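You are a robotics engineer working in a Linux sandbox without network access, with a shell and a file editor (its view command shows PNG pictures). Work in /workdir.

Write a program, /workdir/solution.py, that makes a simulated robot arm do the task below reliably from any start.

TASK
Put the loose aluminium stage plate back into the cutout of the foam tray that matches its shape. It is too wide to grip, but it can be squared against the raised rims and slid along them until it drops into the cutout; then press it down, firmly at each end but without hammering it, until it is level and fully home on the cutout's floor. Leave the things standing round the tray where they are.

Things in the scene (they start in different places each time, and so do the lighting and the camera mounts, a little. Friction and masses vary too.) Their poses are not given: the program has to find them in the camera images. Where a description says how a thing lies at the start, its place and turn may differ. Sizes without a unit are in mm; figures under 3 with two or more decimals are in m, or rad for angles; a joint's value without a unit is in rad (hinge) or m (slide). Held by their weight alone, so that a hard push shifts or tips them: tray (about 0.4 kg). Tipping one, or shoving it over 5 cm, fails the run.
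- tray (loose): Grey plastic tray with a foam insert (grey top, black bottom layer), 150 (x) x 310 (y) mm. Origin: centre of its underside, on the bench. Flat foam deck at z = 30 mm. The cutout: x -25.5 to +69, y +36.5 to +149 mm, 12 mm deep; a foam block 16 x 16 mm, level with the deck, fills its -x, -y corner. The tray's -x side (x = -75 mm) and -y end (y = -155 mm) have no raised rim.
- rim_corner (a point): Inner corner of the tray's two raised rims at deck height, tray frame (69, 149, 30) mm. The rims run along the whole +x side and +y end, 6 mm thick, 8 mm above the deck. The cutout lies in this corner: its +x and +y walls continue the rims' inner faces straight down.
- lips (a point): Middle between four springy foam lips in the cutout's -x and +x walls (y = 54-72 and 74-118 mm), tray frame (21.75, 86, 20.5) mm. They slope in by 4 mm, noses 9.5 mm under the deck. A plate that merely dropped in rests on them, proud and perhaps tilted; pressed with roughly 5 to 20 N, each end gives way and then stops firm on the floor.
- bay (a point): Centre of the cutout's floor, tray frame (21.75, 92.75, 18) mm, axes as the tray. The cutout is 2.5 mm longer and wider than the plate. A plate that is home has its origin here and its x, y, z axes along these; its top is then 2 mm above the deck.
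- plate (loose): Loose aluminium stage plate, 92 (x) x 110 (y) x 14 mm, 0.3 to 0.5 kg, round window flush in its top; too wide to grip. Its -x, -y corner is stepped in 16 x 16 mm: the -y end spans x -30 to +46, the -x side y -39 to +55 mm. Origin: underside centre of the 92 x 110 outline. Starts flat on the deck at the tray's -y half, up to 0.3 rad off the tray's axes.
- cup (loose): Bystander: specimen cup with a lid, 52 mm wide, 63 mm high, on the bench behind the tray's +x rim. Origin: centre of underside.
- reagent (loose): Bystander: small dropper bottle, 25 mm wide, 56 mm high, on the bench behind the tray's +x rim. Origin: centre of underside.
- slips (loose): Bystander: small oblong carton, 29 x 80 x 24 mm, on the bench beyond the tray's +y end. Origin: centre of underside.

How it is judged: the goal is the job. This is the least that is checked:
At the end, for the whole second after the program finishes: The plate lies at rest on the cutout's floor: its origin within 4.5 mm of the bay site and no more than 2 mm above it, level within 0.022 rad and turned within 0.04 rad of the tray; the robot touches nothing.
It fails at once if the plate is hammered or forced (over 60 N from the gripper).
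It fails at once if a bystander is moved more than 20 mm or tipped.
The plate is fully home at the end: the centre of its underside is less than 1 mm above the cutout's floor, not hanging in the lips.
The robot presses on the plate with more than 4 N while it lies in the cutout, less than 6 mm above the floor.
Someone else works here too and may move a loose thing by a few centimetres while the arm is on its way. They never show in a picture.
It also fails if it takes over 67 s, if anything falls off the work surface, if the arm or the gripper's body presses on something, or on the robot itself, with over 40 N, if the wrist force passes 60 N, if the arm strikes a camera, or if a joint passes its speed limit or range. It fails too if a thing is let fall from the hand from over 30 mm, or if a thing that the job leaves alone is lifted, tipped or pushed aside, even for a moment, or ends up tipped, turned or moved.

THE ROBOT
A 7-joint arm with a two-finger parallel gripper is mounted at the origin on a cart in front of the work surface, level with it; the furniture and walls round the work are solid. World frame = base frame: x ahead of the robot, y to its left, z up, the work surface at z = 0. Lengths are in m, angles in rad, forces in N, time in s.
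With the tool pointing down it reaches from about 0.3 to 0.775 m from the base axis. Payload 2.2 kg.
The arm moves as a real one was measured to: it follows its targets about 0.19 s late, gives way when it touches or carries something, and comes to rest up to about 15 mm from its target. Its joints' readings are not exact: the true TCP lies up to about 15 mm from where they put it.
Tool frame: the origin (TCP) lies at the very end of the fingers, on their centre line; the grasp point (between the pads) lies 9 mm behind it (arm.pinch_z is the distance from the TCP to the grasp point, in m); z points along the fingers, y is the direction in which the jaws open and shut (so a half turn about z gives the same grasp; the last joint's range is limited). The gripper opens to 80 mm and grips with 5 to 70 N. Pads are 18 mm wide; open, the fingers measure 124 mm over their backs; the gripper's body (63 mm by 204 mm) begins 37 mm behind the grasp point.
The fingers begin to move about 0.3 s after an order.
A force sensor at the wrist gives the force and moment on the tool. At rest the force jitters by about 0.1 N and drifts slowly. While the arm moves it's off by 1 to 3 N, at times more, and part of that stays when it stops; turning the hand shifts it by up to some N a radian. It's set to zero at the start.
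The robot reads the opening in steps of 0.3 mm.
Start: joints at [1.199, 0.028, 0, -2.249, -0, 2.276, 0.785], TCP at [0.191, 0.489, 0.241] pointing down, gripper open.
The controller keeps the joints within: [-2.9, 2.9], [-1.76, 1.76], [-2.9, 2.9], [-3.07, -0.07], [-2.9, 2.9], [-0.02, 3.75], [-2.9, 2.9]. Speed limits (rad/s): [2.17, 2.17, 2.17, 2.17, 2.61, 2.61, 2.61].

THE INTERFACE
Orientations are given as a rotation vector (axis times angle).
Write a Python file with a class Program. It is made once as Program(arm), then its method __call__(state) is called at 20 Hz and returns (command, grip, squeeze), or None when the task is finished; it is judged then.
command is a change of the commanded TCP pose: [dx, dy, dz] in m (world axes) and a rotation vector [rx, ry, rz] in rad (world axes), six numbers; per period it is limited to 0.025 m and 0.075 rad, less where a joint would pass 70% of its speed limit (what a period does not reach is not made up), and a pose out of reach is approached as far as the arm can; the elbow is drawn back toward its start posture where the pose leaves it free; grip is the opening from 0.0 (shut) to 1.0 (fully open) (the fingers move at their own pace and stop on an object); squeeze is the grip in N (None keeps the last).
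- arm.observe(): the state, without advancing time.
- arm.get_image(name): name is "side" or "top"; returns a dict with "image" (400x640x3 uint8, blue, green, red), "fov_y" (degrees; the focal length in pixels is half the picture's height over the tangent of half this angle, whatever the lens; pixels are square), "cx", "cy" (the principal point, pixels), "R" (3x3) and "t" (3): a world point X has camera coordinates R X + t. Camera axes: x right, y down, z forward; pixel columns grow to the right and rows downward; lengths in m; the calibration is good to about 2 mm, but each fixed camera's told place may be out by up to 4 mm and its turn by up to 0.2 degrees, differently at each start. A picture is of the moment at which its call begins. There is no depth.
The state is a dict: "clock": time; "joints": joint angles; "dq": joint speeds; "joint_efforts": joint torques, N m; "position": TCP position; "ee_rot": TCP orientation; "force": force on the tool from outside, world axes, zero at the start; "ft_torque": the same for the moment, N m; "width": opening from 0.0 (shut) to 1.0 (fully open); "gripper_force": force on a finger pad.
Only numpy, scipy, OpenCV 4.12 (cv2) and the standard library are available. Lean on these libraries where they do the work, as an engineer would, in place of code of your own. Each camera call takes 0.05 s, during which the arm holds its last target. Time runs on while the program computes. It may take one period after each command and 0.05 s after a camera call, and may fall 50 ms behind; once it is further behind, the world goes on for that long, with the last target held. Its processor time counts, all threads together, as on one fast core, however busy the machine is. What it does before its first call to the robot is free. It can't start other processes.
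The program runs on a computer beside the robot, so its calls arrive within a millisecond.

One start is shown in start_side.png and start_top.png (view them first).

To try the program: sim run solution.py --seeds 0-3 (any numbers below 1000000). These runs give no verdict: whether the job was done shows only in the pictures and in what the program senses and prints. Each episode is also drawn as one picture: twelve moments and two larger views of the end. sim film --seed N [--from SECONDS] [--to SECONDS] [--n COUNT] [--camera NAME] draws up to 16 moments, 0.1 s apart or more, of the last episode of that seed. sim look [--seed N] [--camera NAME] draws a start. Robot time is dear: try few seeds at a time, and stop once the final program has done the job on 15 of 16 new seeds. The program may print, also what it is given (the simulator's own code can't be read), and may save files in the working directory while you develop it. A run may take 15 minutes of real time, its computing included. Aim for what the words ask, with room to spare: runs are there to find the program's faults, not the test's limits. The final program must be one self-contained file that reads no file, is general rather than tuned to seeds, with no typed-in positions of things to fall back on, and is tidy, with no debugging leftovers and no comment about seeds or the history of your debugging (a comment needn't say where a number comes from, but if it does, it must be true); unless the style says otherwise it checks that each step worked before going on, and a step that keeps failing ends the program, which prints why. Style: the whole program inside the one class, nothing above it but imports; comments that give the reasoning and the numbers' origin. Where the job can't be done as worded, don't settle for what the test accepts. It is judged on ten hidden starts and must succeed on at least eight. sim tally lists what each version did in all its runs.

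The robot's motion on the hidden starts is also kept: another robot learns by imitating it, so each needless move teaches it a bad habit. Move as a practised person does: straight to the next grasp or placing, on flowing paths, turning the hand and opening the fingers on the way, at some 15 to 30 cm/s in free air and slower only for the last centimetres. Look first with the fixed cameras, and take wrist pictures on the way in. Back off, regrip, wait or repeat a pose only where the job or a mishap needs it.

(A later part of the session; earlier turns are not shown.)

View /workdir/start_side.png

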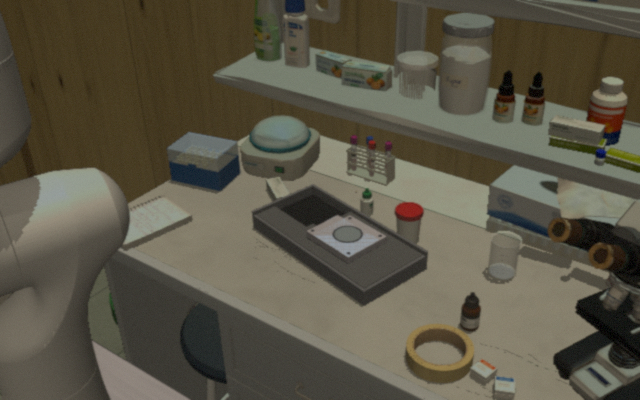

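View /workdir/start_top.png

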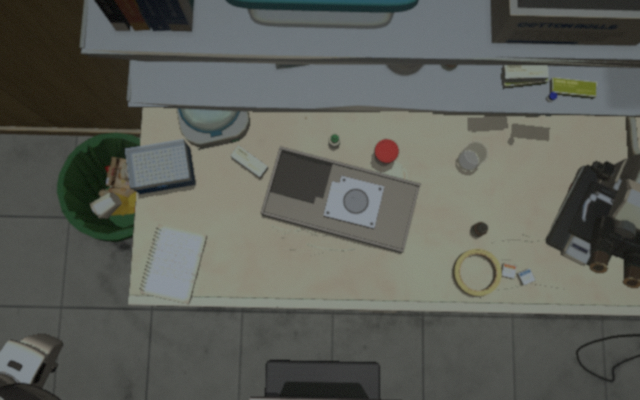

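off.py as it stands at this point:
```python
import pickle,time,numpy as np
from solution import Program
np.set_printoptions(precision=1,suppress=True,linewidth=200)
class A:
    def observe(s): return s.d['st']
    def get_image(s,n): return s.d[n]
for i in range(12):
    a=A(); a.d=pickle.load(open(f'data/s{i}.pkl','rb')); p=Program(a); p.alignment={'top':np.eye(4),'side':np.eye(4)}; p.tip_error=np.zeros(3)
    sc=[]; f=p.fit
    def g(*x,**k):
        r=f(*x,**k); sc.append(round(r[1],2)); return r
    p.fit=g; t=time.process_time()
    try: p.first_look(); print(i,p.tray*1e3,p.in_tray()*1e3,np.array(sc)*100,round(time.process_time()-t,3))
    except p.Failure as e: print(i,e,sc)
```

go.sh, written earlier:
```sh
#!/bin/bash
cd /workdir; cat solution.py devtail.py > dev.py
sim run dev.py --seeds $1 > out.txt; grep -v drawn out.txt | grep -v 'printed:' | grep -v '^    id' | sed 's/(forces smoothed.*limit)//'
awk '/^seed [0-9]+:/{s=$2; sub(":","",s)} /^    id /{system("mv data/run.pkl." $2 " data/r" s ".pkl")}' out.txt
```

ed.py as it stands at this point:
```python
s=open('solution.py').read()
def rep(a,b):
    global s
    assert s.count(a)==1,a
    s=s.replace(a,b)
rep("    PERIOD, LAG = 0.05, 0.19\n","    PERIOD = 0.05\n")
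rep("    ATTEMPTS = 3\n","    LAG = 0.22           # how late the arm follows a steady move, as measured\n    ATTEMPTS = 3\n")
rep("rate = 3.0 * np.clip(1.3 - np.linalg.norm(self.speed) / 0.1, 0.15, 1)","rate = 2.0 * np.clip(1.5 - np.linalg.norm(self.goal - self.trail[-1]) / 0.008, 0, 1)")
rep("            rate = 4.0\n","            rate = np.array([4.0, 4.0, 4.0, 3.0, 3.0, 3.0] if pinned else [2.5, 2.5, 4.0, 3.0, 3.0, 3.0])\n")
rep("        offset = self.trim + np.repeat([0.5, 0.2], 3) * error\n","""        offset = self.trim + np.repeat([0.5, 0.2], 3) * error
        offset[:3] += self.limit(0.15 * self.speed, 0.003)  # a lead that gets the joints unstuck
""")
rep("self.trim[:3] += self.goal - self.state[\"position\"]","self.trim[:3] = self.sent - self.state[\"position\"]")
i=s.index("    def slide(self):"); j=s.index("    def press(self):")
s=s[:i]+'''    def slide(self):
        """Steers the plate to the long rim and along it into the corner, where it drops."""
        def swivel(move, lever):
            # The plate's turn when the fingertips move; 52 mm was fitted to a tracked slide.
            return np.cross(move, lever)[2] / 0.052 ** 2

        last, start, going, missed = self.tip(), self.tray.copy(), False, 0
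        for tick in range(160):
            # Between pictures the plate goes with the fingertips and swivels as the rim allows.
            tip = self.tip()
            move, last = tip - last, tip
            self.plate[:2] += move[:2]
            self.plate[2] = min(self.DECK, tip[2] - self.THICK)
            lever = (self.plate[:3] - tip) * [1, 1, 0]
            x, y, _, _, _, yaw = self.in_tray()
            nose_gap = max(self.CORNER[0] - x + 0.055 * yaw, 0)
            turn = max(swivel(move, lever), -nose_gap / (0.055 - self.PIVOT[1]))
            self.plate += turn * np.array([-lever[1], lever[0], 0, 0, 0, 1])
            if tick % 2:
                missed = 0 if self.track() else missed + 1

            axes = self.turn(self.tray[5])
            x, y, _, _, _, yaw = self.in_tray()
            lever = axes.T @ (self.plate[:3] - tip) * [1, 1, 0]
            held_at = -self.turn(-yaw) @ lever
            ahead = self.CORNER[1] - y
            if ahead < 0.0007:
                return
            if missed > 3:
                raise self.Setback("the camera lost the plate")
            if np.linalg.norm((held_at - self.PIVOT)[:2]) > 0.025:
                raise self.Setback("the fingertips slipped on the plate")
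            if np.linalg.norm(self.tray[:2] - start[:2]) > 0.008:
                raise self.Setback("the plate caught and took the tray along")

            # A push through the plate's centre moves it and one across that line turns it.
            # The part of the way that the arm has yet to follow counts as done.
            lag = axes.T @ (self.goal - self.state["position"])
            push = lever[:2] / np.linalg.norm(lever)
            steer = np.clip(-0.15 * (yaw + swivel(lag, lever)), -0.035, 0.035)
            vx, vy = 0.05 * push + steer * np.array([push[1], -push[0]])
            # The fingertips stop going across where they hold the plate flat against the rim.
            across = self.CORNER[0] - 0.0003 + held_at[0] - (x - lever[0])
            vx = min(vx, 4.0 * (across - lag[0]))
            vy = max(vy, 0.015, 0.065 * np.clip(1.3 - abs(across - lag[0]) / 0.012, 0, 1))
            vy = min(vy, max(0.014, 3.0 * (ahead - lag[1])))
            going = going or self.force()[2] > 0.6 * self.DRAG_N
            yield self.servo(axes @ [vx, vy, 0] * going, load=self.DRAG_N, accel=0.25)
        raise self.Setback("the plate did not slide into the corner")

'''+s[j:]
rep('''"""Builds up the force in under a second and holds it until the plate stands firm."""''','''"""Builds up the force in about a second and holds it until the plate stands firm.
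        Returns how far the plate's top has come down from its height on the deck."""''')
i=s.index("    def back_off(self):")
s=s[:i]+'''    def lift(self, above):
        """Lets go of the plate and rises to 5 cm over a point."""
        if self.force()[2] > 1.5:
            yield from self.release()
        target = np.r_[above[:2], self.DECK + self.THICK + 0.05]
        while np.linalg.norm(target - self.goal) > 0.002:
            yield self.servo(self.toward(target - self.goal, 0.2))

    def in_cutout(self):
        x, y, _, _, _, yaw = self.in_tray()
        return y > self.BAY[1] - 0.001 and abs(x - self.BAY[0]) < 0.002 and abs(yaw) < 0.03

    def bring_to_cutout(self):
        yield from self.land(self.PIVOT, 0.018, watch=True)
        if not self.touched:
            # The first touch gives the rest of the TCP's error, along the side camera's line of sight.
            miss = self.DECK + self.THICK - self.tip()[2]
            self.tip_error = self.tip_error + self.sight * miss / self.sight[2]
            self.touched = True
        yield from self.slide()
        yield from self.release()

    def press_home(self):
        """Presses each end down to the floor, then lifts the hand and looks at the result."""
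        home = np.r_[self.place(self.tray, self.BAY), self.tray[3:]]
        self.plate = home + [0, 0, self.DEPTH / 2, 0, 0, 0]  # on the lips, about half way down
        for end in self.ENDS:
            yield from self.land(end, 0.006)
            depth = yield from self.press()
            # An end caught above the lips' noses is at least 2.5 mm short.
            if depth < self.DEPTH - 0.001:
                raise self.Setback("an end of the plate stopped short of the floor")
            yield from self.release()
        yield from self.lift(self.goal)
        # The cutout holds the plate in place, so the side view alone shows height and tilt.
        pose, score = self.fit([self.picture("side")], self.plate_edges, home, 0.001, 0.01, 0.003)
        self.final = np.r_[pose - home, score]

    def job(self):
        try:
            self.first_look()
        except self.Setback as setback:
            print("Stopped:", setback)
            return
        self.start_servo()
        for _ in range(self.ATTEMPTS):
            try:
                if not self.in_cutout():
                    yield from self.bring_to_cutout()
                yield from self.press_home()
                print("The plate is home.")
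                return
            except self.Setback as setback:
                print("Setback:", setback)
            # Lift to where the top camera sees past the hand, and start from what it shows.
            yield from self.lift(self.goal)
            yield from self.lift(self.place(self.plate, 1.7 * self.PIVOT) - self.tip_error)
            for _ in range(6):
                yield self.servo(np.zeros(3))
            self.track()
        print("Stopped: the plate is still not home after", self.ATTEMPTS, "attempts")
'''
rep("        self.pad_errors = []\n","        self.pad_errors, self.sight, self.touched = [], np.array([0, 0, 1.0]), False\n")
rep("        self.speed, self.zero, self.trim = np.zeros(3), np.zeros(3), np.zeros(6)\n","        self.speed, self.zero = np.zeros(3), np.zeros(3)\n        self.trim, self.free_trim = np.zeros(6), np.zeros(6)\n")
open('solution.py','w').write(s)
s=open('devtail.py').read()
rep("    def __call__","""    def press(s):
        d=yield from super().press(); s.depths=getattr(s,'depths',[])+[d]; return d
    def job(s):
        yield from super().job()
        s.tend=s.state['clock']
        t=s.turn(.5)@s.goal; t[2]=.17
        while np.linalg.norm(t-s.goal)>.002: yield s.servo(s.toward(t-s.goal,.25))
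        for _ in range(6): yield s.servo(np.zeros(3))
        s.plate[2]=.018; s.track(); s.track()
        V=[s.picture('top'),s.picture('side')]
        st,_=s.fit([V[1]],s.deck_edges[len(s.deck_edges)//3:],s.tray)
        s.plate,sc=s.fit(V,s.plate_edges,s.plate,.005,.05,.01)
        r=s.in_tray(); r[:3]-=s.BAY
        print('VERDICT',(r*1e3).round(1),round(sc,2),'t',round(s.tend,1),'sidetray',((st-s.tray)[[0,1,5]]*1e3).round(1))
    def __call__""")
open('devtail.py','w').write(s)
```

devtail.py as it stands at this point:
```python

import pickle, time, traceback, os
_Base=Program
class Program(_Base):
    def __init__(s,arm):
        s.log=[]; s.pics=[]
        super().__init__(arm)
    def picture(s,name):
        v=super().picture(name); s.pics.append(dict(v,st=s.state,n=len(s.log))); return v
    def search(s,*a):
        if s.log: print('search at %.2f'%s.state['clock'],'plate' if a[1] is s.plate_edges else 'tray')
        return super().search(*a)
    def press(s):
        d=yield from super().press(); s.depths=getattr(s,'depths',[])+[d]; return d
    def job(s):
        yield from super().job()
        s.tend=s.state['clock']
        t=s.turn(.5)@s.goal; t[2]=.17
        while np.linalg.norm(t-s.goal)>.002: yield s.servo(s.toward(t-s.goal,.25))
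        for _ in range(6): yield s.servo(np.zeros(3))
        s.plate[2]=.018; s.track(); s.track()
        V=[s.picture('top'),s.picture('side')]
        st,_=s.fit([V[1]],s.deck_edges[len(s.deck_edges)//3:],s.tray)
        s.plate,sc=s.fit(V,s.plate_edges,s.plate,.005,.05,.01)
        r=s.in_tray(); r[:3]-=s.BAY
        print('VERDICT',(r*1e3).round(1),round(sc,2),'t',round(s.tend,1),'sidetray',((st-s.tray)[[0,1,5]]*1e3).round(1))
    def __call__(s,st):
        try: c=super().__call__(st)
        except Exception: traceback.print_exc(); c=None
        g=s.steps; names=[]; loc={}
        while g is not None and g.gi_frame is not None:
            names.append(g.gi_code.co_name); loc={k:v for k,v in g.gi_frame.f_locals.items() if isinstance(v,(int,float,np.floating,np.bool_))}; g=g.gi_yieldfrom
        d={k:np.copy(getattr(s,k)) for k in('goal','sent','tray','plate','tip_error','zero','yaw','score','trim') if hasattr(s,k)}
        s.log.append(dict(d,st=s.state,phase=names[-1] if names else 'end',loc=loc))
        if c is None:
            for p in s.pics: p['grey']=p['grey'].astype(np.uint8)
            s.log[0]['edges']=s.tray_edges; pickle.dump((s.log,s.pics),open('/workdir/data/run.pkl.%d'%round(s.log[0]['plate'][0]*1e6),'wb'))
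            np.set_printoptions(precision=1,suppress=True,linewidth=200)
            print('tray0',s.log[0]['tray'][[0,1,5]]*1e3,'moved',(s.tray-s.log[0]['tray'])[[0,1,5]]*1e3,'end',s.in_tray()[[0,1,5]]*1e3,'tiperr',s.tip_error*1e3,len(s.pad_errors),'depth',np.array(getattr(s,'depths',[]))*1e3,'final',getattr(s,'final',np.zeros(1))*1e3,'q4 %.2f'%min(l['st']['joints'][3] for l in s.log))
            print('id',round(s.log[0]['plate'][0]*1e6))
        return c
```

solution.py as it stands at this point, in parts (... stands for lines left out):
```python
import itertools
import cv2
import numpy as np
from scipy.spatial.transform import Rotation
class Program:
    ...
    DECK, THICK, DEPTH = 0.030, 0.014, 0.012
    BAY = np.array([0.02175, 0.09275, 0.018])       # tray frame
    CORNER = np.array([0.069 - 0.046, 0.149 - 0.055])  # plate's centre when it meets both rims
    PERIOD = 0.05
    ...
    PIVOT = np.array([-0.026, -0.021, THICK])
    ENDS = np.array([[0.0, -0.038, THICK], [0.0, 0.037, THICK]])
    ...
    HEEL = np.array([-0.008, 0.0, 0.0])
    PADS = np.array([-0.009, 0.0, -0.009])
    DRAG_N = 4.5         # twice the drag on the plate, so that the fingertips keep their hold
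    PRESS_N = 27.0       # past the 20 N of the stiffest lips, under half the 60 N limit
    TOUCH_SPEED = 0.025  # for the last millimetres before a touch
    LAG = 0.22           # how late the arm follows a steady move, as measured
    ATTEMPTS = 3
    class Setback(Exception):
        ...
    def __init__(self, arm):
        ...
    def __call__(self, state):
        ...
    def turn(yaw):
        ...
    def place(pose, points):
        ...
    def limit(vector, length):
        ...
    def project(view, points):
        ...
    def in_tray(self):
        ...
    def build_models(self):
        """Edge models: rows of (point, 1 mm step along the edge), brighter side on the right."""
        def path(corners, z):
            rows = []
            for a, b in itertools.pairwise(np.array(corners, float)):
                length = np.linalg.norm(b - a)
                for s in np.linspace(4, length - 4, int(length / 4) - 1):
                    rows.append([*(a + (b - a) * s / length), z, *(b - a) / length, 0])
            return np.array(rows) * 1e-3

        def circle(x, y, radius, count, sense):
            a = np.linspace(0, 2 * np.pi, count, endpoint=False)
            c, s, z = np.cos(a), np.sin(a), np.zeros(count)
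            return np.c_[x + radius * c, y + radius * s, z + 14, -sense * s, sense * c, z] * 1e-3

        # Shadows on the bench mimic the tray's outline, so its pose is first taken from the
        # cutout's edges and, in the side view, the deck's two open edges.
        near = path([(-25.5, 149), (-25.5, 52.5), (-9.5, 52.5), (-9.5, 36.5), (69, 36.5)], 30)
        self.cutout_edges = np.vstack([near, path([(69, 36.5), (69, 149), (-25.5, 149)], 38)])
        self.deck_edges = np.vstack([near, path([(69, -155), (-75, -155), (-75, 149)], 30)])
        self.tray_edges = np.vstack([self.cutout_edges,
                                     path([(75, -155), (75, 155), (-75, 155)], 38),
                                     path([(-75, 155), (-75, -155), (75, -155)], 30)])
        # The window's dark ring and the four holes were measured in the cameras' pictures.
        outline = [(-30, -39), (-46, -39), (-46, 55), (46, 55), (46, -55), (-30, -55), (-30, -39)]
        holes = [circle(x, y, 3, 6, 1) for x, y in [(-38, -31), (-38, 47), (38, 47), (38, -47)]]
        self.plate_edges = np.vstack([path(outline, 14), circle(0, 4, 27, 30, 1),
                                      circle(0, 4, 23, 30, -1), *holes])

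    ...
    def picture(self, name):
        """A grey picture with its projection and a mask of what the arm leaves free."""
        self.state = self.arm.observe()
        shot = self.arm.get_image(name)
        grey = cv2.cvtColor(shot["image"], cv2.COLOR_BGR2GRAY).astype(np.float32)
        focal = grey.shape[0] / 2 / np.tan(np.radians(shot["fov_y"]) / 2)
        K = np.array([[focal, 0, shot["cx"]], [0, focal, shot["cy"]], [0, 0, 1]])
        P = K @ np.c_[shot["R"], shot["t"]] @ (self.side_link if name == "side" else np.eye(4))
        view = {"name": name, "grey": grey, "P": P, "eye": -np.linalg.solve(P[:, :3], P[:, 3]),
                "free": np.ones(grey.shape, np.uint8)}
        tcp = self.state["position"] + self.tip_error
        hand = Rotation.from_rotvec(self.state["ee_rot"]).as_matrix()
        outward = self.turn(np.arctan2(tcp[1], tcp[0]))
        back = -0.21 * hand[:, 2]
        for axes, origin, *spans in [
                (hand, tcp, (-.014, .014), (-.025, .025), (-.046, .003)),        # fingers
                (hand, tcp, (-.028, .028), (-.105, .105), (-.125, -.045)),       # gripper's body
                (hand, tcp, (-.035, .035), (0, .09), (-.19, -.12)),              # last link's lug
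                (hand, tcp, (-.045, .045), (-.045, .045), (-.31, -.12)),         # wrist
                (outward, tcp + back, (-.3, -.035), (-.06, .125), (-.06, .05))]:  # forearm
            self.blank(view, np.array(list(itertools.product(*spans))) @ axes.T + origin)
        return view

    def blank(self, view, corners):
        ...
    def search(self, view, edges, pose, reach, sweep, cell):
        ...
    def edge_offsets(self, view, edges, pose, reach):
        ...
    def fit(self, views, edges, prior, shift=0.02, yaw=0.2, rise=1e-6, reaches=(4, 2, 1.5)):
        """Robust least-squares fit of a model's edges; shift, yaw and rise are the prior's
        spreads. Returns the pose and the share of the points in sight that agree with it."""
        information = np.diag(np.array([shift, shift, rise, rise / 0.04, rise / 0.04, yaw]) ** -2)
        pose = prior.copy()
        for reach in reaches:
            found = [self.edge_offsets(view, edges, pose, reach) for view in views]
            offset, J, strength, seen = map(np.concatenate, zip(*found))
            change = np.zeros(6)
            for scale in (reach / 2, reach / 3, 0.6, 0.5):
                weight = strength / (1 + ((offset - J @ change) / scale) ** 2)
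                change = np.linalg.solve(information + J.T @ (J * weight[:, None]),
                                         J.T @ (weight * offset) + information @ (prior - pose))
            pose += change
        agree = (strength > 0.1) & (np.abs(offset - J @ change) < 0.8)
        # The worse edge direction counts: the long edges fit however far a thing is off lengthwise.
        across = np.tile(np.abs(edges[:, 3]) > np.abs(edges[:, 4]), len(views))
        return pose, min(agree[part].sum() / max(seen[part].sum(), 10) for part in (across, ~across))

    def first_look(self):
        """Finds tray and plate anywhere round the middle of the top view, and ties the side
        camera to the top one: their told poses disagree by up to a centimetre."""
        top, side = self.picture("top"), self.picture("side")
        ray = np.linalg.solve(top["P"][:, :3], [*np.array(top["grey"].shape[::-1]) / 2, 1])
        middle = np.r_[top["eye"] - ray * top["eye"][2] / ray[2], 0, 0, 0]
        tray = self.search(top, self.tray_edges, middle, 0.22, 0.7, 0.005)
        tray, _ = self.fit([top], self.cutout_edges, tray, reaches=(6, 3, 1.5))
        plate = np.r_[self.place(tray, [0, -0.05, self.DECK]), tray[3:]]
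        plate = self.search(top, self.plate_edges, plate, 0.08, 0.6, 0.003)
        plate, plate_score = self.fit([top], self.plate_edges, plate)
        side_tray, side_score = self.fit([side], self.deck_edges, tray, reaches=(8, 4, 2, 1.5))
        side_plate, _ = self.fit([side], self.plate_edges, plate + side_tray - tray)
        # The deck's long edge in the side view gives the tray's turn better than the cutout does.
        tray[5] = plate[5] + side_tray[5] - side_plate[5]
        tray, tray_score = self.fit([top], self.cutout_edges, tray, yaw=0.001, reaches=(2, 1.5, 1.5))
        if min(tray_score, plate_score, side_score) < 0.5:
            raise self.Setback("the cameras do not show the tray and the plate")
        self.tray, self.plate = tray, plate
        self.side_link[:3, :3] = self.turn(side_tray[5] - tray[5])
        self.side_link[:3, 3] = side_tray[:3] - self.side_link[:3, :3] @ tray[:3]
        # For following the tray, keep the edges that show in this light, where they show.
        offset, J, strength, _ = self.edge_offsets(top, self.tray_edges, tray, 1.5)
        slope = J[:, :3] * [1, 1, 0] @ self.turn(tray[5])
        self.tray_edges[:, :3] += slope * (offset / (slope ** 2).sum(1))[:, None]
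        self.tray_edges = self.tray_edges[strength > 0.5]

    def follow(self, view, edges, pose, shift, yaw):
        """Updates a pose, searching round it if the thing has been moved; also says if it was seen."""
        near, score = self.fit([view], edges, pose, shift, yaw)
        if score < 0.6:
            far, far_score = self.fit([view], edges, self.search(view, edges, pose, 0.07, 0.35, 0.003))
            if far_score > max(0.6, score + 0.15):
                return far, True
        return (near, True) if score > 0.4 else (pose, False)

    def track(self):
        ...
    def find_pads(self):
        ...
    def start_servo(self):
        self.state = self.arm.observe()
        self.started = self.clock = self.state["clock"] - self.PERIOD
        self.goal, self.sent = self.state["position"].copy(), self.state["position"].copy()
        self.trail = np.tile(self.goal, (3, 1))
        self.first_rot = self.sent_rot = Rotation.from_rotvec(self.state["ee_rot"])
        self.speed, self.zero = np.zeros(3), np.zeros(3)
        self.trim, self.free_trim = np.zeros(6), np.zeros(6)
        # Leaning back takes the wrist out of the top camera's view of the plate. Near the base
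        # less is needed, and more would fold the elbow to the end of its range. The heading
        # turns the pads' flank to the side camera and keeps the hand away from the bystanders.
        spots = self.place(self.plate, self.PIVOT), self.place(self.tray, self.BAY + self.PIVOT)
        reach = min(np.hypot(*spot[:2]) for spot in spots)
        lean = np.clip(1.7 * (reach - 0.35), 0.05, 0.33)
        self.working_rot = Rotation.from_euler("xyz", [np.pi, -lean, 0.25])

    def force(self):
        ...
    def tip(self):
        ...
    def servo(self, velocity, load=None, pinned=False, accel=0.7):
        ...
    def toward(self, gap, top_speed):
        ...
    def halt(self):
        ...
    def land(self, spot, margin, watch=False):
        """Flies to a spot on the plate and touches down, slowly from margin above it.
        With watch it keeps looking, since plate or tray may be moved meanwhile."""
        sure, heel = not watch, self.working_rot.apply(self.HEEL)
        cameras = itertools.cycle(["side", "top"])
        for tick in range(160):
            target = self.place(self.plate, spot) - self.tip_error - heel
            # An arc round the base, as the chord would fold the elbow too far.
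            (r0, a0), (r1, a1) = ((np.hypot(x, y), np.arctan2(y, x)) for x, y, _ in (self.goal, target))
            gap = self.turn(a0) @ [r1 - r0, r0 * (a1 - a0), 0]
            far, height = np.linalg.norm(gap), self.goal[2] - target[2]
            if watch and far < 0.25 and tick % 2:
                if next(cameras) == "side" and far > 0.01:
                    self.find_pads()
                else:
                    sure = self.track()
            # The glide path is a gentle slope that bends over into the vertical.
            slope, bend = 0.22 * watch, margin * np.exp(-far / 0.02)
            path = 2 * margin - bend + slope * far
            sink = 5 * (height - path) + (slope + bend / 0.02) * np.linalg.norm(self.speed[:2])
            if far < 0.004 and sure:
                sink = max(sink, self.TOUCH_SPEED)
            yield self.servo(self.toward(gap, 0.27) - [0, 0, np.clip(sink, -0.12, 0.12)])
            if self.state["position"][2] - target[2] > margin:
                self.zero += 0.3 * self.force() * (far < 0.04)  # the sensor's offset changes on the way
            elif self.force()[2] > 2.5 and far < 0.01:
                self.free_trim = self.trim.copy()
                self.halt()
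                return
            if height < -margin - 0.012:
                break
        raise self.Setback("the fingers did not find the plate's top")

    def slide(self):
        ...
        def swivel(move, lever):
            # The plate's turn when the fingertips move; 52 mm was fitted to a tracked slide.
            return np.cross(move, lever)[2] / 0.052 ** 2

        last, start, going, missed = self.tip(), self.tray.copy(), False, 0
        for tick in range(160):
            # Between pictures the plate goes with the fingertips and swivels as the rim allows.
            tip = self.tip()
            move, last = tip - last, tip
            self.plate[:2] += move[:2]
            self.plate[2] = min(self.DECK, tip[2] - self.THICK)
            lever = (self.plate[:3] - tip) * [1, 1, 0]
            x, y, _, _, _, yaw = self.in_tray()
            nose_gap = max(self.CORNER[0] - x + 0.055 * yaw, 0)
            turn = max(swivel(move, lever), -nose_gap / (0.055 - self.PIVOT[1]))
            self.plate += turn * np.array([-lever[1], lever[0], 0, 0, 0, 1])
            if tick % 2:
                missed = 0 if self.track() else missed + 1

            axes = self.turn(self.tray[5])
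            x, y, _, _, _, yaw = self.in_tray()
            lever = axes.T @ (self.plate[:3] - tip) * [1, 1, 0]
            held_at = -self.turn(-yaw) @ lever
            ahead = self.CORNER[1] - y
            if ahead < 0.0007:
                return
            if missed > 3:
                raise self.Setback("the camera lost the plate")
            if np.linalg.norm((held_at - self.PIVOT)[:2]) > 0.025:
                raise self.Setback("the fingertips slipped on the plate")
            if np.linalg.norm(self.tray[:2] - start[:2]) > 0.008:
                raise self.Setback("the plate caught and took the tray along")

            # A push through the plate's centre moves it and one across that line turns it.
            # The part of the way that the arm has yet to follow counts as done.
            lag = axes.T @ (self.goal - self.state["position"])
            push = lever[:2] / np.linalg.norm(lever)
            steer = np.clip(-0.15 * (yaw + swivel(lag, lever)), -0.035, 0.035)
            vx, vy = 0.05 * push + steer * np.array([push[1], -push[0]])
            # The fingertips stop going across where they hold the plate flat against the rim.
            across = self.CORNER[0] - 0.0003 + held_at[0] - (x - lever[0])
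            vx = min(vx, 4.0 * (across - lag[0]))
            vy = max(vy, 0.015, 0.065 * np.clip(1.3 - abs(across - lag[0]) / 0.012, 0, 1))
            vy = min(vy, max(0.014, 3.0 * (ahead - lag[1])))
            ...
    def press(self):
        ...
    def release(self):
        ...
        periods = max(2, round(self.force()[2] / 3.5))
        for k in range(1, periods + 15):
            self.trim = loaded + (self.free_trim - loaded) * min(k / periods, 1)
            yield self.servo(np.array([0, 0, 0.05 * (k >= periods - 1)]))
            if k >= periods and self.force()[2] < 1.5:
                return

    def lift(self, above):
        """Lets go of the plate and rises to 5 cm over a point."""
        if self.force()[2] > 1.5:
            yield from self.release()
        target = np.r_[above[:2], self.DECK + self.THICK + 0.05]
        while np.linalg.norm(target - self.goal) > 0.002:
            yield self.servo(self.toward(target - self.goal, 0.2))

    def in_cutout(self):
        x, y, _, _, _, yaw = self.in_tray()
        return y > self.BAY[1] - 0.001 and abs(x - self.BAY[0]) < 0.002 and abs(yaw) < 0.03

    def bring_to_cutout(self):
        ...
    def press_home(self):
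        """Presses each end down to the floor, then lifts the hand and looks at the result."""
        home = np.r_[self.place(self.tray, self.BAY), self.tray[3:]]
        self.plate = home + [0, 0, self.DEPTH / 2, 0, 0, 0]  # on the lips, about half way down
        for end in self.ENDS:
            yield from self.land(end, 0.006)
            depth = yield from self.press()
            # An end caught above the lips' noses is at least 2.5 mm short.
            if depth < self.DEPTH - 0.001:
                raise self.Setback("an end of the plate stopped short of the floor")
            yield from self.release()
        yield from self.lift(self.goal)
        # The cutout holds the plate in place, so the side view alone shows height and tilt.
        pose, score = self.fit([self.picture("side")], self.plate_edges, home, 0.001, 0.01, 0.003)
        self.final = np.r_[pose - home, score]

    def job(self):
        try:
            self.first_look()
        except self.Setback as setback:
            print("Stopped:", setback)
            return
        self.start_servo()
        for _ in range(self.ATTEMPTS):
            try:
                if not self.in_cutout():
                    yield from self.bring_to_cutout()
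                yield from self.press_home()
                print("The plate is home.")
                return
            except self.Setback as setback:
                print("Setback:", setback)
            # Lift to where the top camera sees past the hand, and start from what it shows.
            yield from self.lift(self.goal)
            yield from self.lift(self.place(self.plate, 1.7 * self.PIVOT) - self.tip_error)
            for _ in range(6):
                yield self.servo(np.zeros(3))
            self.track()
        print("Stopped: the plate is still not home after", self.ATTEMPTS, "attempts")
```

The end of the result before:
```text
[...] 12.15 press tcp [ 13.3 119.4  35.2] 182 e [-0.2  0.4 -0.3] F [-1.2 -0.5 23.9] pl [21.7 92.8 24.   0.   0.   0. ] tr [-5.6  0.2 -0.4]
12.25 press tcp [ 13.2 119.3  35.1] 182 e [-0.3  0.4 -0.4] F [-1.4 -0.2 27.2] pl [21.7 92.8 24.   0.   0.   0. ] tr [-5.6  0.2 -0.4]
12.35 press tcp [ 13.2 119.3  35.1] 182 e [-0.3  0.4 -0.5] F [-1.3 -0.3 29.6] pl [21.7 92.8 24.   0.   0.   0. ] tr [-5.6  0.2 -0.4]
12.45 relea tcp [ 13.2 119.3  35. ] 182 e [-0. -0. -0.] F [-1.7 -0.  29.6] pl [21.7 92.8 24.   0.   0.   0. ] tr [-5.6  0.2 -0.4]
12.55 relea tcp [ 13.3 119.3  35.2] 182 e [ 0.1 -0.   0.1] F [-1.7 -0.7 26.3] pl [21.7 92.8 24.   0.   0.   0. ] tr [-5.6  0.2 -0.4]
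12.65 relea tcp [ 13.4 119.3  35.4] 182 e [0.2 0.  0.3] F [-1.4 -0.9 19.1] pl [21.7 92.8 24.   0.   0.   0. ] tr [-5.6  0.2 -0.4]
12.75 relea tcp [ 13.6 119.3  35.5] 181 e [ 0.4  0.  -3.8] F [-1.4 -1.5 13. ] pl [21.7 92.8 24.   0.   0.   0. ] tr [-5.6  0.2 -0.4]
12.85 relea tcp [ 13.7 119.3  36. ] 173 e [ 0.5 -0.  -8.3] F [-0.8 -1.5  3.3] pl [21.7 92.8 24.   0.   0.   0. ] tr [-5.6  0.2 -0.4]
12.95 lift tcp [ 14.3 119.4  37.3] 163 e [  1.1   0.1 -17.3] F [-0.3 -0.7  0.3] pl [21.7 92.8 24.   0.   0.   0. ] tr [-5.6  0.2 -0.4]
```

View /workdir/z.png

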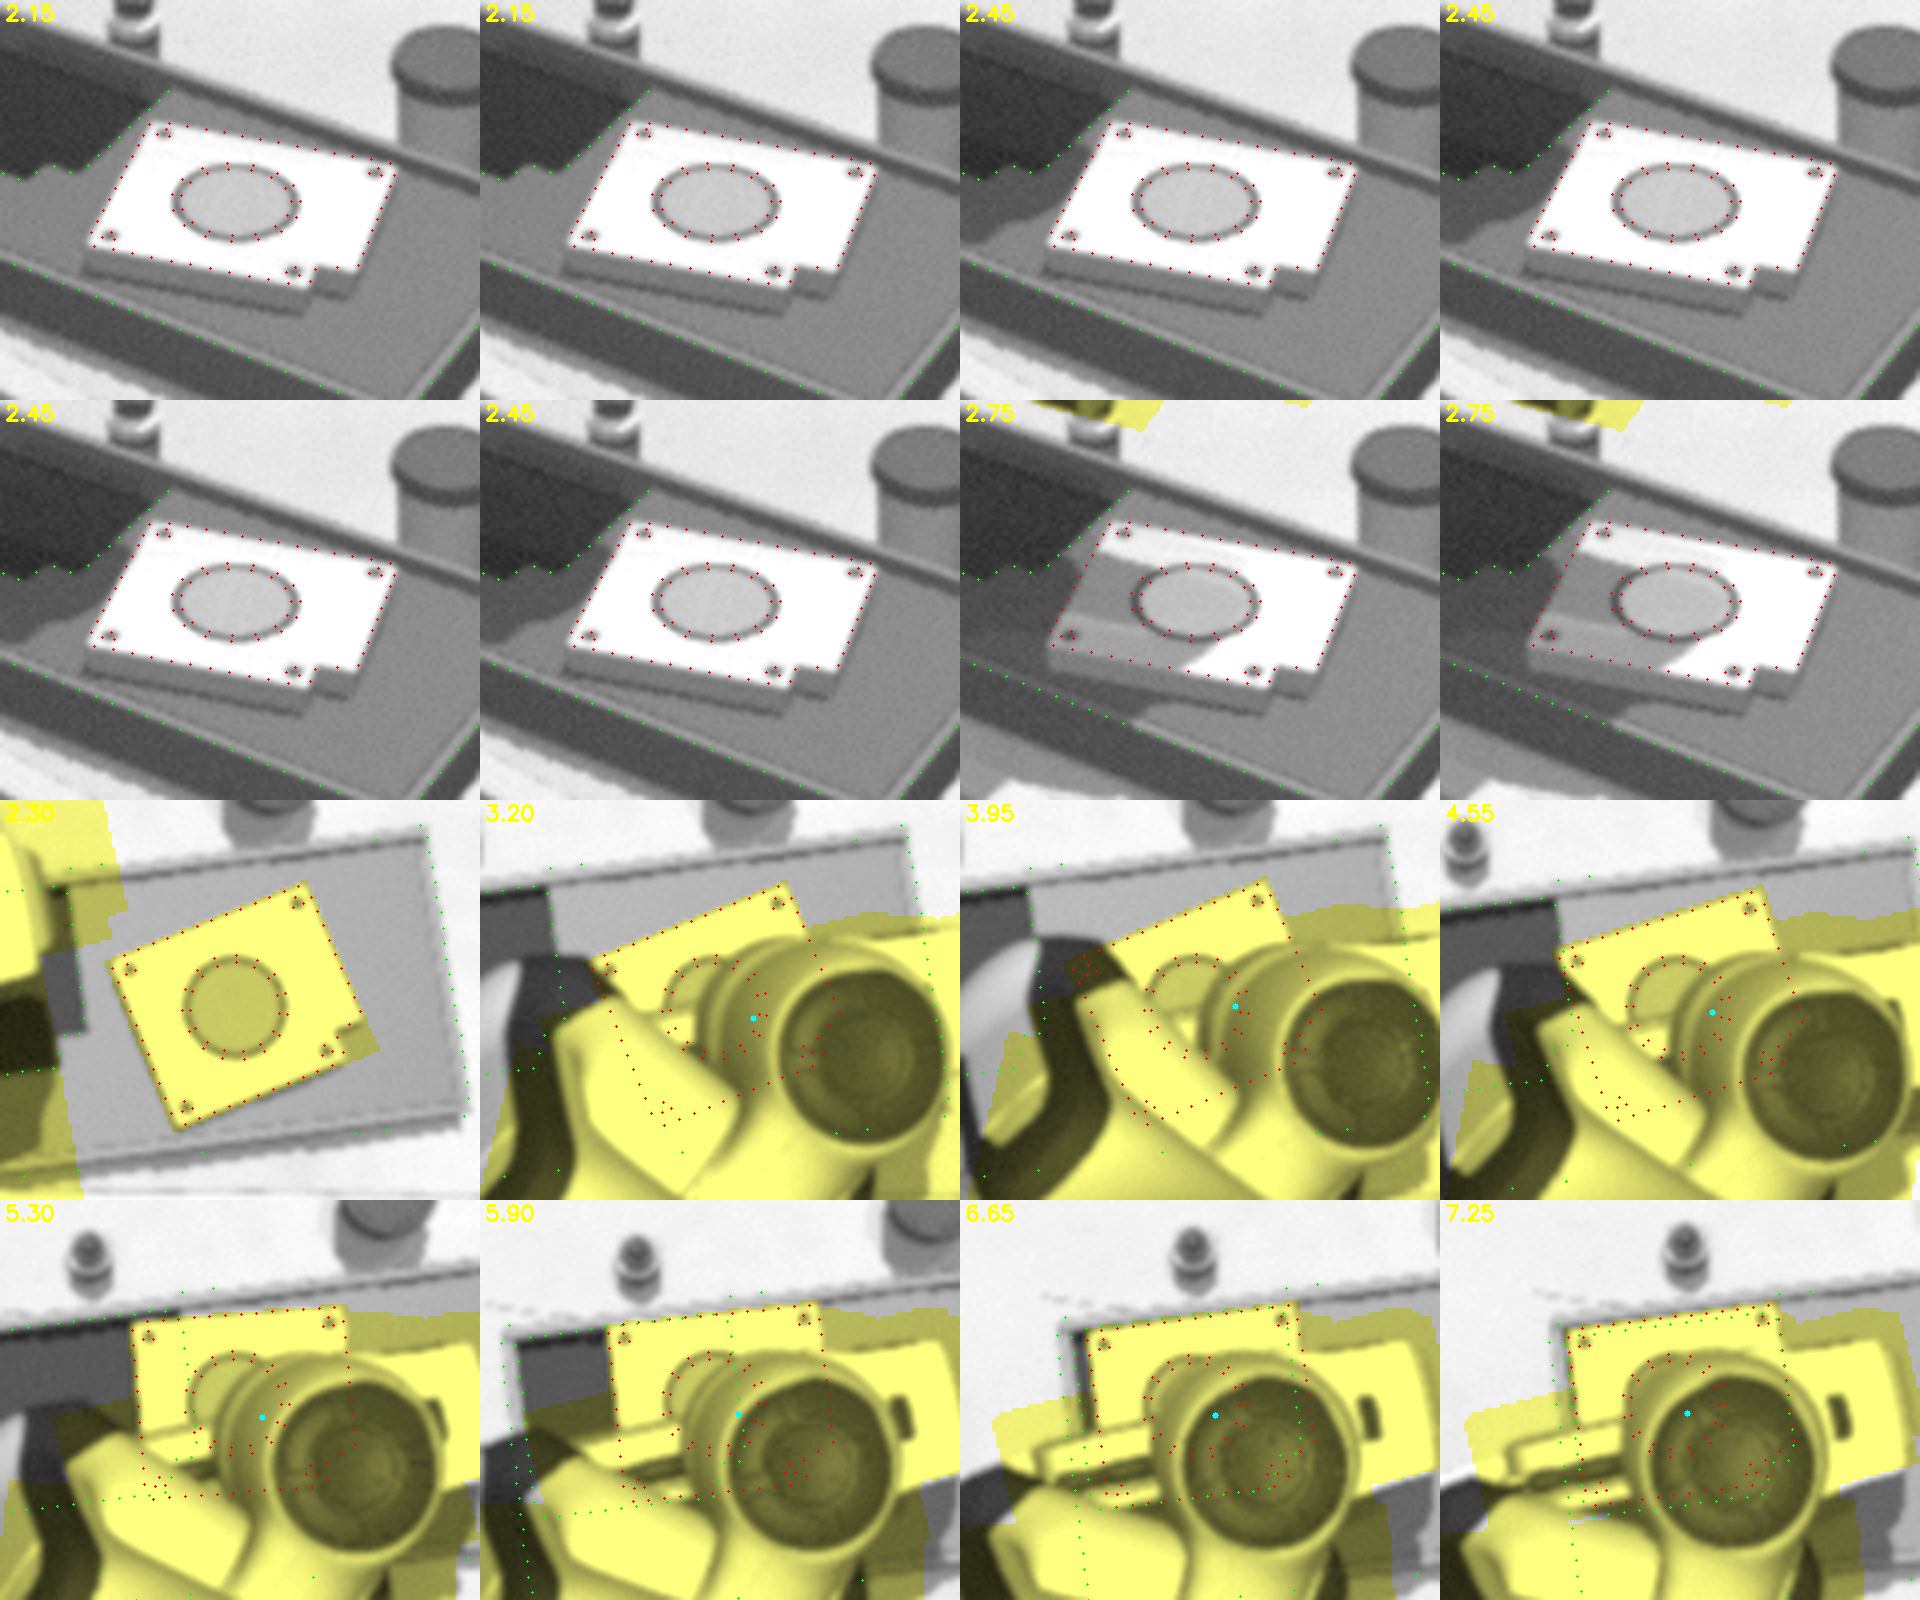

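```bash
cd /workdir; cat > ed.py <<'E'
s=open('solution.py').read()
def rep(a,b):
    global s
    assert s.count(a)==1,a
    s=s.replace(a,b)
rep('''        self.deck_edges = np.vstack([near, path([(69, -155), (-75, -155), (-75, 149)], 30)])
        self.tray_edges = np.vstack([self.cutout_edges,
                                     path([(75, -155), (75, 155), (-75, 155)], 38),
''','''        self.open_edges = path([(69, -155), (-75, -155), (-75, 149)], 30)
        self.deck_edges = np.vstack([near, self.open_edges])
        self.tray_edges = np.vstack([near,
                                     path([(69, -155), (69, 149), (-75, 149)], 38),
                                     path([(75, -155), (75, 155), (-75, 155)], 38),
''')
i=s.index("        outward = self.turn(np.arctan2(tcp[1]"); j=s.index("            self.blank(view, np.array(list(itertools.product(*spans)))")
s=s[:i]+'''        # The forearm's frame, back from the hand through the last two joints.
        q6, q7 = self.state["joints"][5:]
        link6 = hand @ Rotation.from_euler("ZX", [np.pi / 4 - q7, -np.pi / 2]).as_matrix()
        link5 = link6 @ Rotation.from_euler("ZX", [-q6, -np.pi / 2]).as_matrix()
        wrist = tcp - 0.21 * hand[:, 2] - 0.088 * link6[:, 0]
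        for axes, origin, *spans in [
                (hand, tcp, (-.014, .014), (-.025, .025), (-.046, .003)),     # fingers
                (hand, tcp, (-.026, .026), (-.105, .105), (-.125, -.045)),    # gripper's body
                (hand, tcp, (-.032, .032), (0, .09), (-.17, -.12)),           # last link's lug
                (hand, tcp, (-.042, .042), (-.042, .042), (-.30, -.12)),      # last joint
                (link5, wrist, (-.045, .045), (-.05, .12), (-.3, .045))]:     # forearm
'''+s[j:]
rep('''        return pose, min(agree[part].sum() / max(seen[part].sum(), 10) for part in (across, ~across))''',
'''        return pose, min(agree[part].sum() / max(seen[part].sum(), 6) for part in (across, ~across))''')
rep("self.tray_edges[strength > 0.5]","self.tray_edges[strength > 0.3]")
rep('''        if score < 0.6:
''','''        if score < 0.5:
''')
rep("if far_score > max(0.6, score + 0.15):","if far_score > max(0.65, score + 0.3):")
rep("return (near, True) if score > 0.4 else (pose, False)","return (near, True) if score > 0.35 else (pose, False)")
rep("lean = np.clip(1.7 * (reach - 0.35), 0.05, 0.33)","lean = np.clip(2.4 * (reach - 0.35), 0.05, 0.36)")
rep("[np.pi, -lean, 0.25]","[np.pi, -lean, self.tray[5] + 0.4]")
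rep("max(0.014, 3.0","max(0.016, 3.0")
rep('''        sure, heel = not watch, self.working_rot.apply(self.HEEL)
''','''        unseen, heel = 0, self.working_rot.apply(self.HEEL)
''')
rep("                    sure = self.track()\n","""                    unseen = 0 if self.track() else unseen + 1
                if unseen > 5:
                    raise self.Setback("the camera lost the plate")
""")
rep("if far < 0.004 and sure:","if far < 0.004 and not unseen:")
rep('''    def lift(self, above):
        """Lets go of the plate and rises to 5 cm over a point."""
        if self.force()[2] > 1.5:
            yield from self.release()
        target = np.r_[above[:2], self.DECK + self.THICK + 0.05]
        while np.linalg.norm(target - self.goal) > 0.002:
            yield self.servo(self.toward(target - self.goal, 0.2))
''','''    def glide(self, target, within=0.002):
        while np.linalg.norm(target - self.goal) > within:
            yield self.servo(self.toward(target - self.goal, 0.25))

    def stand_clear(self):
        """After a setback: lets go, swings back the way it came and looks afresh."""
        if self.force()[2] > 1.5:
            yield from self.release()
        yield from self.glide(np.r_[self.goal[:2], 0.12], within=0.04)
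        yield from self.glide(np.r_[(self.turn(0.5) @ self.goal)[:2], 0.16])
        for _ in range(3):
            yield self.servo(np.zeros(3))
            self.track()
''')
i=s.index("        yield from self.lift(self.goal)\n        # The cutout"); j=s.index("    def job(self):")
s=s[:i]+'''        yield from self.glide(self.goal + [0, 0, 0.05])
        # The cutout holds the plate in place, so the side view alone shows height and tilt.
        view = self.picture("side")
        tray, _ = self.fit([view], self.open_edges, self.tray, 0.001, 0.005)
        home = np.r_[self.place(tray, self.BAY), tray[3:]]
        pose, score = self.fit([view], self.plate_edges, home, 0.001, 0.01, rise=0.003)
        self.final = np.r_[pose - home, score]
        if score < 0.35 or (pose - home)[2] + np.abs(pose[3:5]) @ [0.055, 0.046] > 0.0023:
            raise self.Setback("the side camera does not show the plate level on the floor")

'''+s[j:]
i=s.index("            # Lift to where the top"); j=s.index('        print("Stopped: the plate is still')
s=s[:i]+"            yield from self.stand_clear()\n"+s[j:]
open('solution.py','w').write(s)
s=open('devtail.py').read()
rep("s.deck_edges[len(s.deck_edges)//3:]","s.open_edges")
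rep("'moved',","'plate shift',([l for l in s.log if l['phase']=='slide'][0]['plate']-s.log[0]['plate'])[[0,1,5]]*1e3,'moved',")
open('devtail.py','w').write(s)
E
python3 ed.py; python3 off.py; ./go.sh 9; ./go.sh 0-3;  python3 show.py 9 100 1.7 13
```

View /workdir/z.png

```text
0 [ 561.1  -68.3   -0.    -0.     0.  -242.9] [ -4.2 -44.1  30.    0.   -0.  136.6] [100. 100.  93.  98. 100.] 0.147
1 [498.5 -25.4  -0.   -0.    0.  232.3] [-17.2 -63.   30.    0.   -0.  -47.2] [100. 100.  98. 100. 100.] 0.13
2 [ 542.2  -86.9   -0.    -0.     0.  -207.6] [ -14.2  -65.4   30.     0.    -0.  -140.4] [100. 100.  98. 100. 100.] 0.153
3 [476.2 -74.1  -0.   -0.    0.   42.3] [ -18.1  -65.8   30.     0.     0.  -203.9] [100. 100. 100.  98. 100.] 0.146
4 [ 560.7    2.    -0.    -0.     0.  -215.5] [  -7.5  -67.8   30.     0.     0.  -194.2] [100. 100. 100.  99. 100.] 0.139
5 [ 488.   -11.1   -0.    -0.     0.  -110.3] [ -18.8  -67.4   30.     0.     0.  -271.9] [100. 100.  82.  99. 100.] 0.127
6 [472.8 -17.4  -0.   -0.    0.  -62.3] [ -0.2 -57.1  30.    0.    0.  -99.8] [100. 100. 100. 100. 100.] 0.152
7 [ 556.6   32.5   -0.    -0.     0.  -137. ] [-14.  -46.   30.    0.    0.  195.6] [100. 100.  91.  98. 100.] 0.149
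8 [ 507.8  -21.7   -0.    -0.     0.  -159.4] [-12.1 -67.4  30.    0.    0.  -29.7] [100. 100. 100.  99. 100.] 0.143
9 [452.  -49.1  -0.   -0.    0.  134.3] [ -5.3 -44.   30.    0.    0.  253.9] [100. 100. 100. 100. 100.] 0.187
10 [ 525.4  -79.8   -0.    -0.     0.  -177.3] [ -9.7 -78.5  30.    0.   -0.  205.5] [100. 100. 100.  98. 100.] 0.178
11 [ 534.2   -4.7   -0.    -0.     0.  -237.9] [ -17.4  -43.5   30.     0.    -0.  -220.6] [ 79. 100.  93. 100.  85.] 0.188
seed 9: ran (17.34 s, 0.09 s of it while the program computed)
  peaks : {'wrist_N': 30.96, 'joint_speed': 0.48}
    search at 2.99 plate
    search at 3.29 plate
    The plate is home.
    VERDICT [ 0.3 -1.3 -0.4 -0.   6.3  4. ] 0.99 t 14.1 sidetray [-0.1 -0.1  1.8]
    tray0 [452.  -49.1 134.3] plate shift [-0.4  0.2  1.6] moved [ 0.   0.  -0.4] end [22.  91.5  4. ] tiperr [ 7.9 10.2 -3. ] 5 depth [13.4 13.5] final [  0.7  -0.9  -0.8   2.4 -13.7  -0.3 942.5] q4 -2.70
1 run
seed 0: stopped at 17.40 s: the program stopped with an error, or used up its computing time (17.4 s)
  peaks : {'wrist_N': 6.08, 'joint_speed': 0.52}
    Traceback (most recent call last):
      File "/workdir/dev.py", line 569, in __call__
        print('tray0',s.log[0]['tray'][[0,1,5]]*1e3,'plate shift',([l for l in s.log if l['phase']=='slide'][0]['plate']-s.log[0]['plate'])[[0,1,5]]*1e3,'moved',(s.tray-s.log[0]['tray'])[[0,1,5]]*1e3,'end',s.in_tray()[[0,1,5]]*1e3,'tiperr',s.tip_error*1e3,len(s.pad_errors),'depth',np.array(getattr(s,'depths',[]))*1e3,'final',getattr(s,'final',np.zeros(1))*1e3,'q4 %.2f'%min(l['st']['joints'][3] for l in s.log))
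                                                                   ~~~~~~~~~~~~~~~~~~~~~~~~~~~~~~~~~~~~~~~~~^^^
    IndexError: list index out of range
    Setback: the fingertips slipped on the plate
    Setback: the fingertips slipped on the plate
    Setback: the fingertips slipped on the plate
    Stopped: the plate is still not home after 3 attempts
    VERDICT [ -22.2 -125.7    6.9  113.9   -4.6  -59.2] 0.67 t 15.3 sidetray [-0.1  0.1  2.4]
seed 1: ran (20.3 s, 0.1 s of it while the program computed)
  peaks : {'wrist_N': 29.42, 'joint_speed': 0.51}
    Setback: the fingertips slipped on the plate
    The plate is home.
    VERDICT [ 0.5 -0.5 -0.3 -1.4  0.7 -2. ] 0.99 t 17.0 sidetray [-0.3 -0.1  1.8]
    tray0 [498.5 -25.4 232.3] plate shift [ 0.1  0.3 -5.9] moved [0.8 0.9 1.3] end [22.2 92.3 -2. ] tiperr [ 2.5 15.3 -3.1] 3 depth [13.8 13.8] final [  0.5  -0.8  -0.4   2.  -20.2  -1.8 912.1] q4 -2.65
seed 2: stopped at 17.25 s: the program stopped with an error, or used up its computing time (17.25 s, 0.05 s of it while the program computed)
  peaks : {'wrist_N': 6.98, 'joint_speed': 0.59}
    Traceback (most recent call last):
      File "/workdir/dev.py", line 569, in __call__
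        print('tray0',s.log[0]['tray'][[0,1,5]]*1e3,'plate shift',([l for l in s.log if l['phase']=='slide'][0]['plate']-s.log[0]['plate'])[[0,1,5]]*1e3,'moved',(s.tray-s.log[0]['tray'])[[0,1,5]]*1e3,'end',s.in_tray()[[0,1,5]]*1e3,'tiperr',s.tip_error*1e3,len(s.pad_errors),'depth',np.array(getattr(s,'depths',[]))*1e3,'final',getattr(s,'final',np.zeros(1))*1e3,'q4 %.2f'%min(l['st']['joints'][3] for l in s.log))
                                                                   ~~~~~~~~~~~~~~~~~~~~~~~~~~~~~~~~~~~~~~~~~^^^
    IndexError: list index out of range
    Setback: the fingertips slipped on the plate
    Setback: the fingertips slipped on the plate
    Setback: the fingertips slipped on the plate
    Stopped: the plate is still not home after 3 attempts
    VERDICT [ -32.8 -148.     7.   127.8   -2.  -321.5] 0.68 t 15.3 sidetray [-0.3 -0.2  2.6]
seed 3: ran (17.71 s, 0.06 s of it while the program computed)
  peaks : {'wrist_N': 29.37, 'joint_speed': 0.49}
    search at 3.06 plate
    The plate is home.
    VERDICT [ 0.7 -0.7 -0.5 -5.3  0.7 -1.7] 0.97 t 14.4 sidetray [-0.2  0.2  2.6]
    tray0 [476.2 -74.1  42.3] plate shift [-0.3  0.2  2.3] moved [0.3 0.2 0.4] end [22.5 92.1 -1.7] tiperr [ 5.8  6.6 -2.9] 4 depth [13.2 13.3] final [  0.8  -1.2  -0.7   6.  -19.1  -2.8 781.6] q4 -2.62
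4 run
6.69 slide tcp [ 5.5 40.8 48.7] 212 e [  0.1 -21.7   0.1] F [-1.7 -3.   6. ] pl [22.6 54.1 29.8  0.   0.   0.4] tr [ 0.   0.  -0.4]
12.09 press tcp [ 20.3 122.1  36. ] 211 e [0. 0. 0.] F [-4.5 -0.2  9.8] pl [21.7 92.8 24.   0.   0.   0. ] tr [ 0.   0.  -0.7]
```

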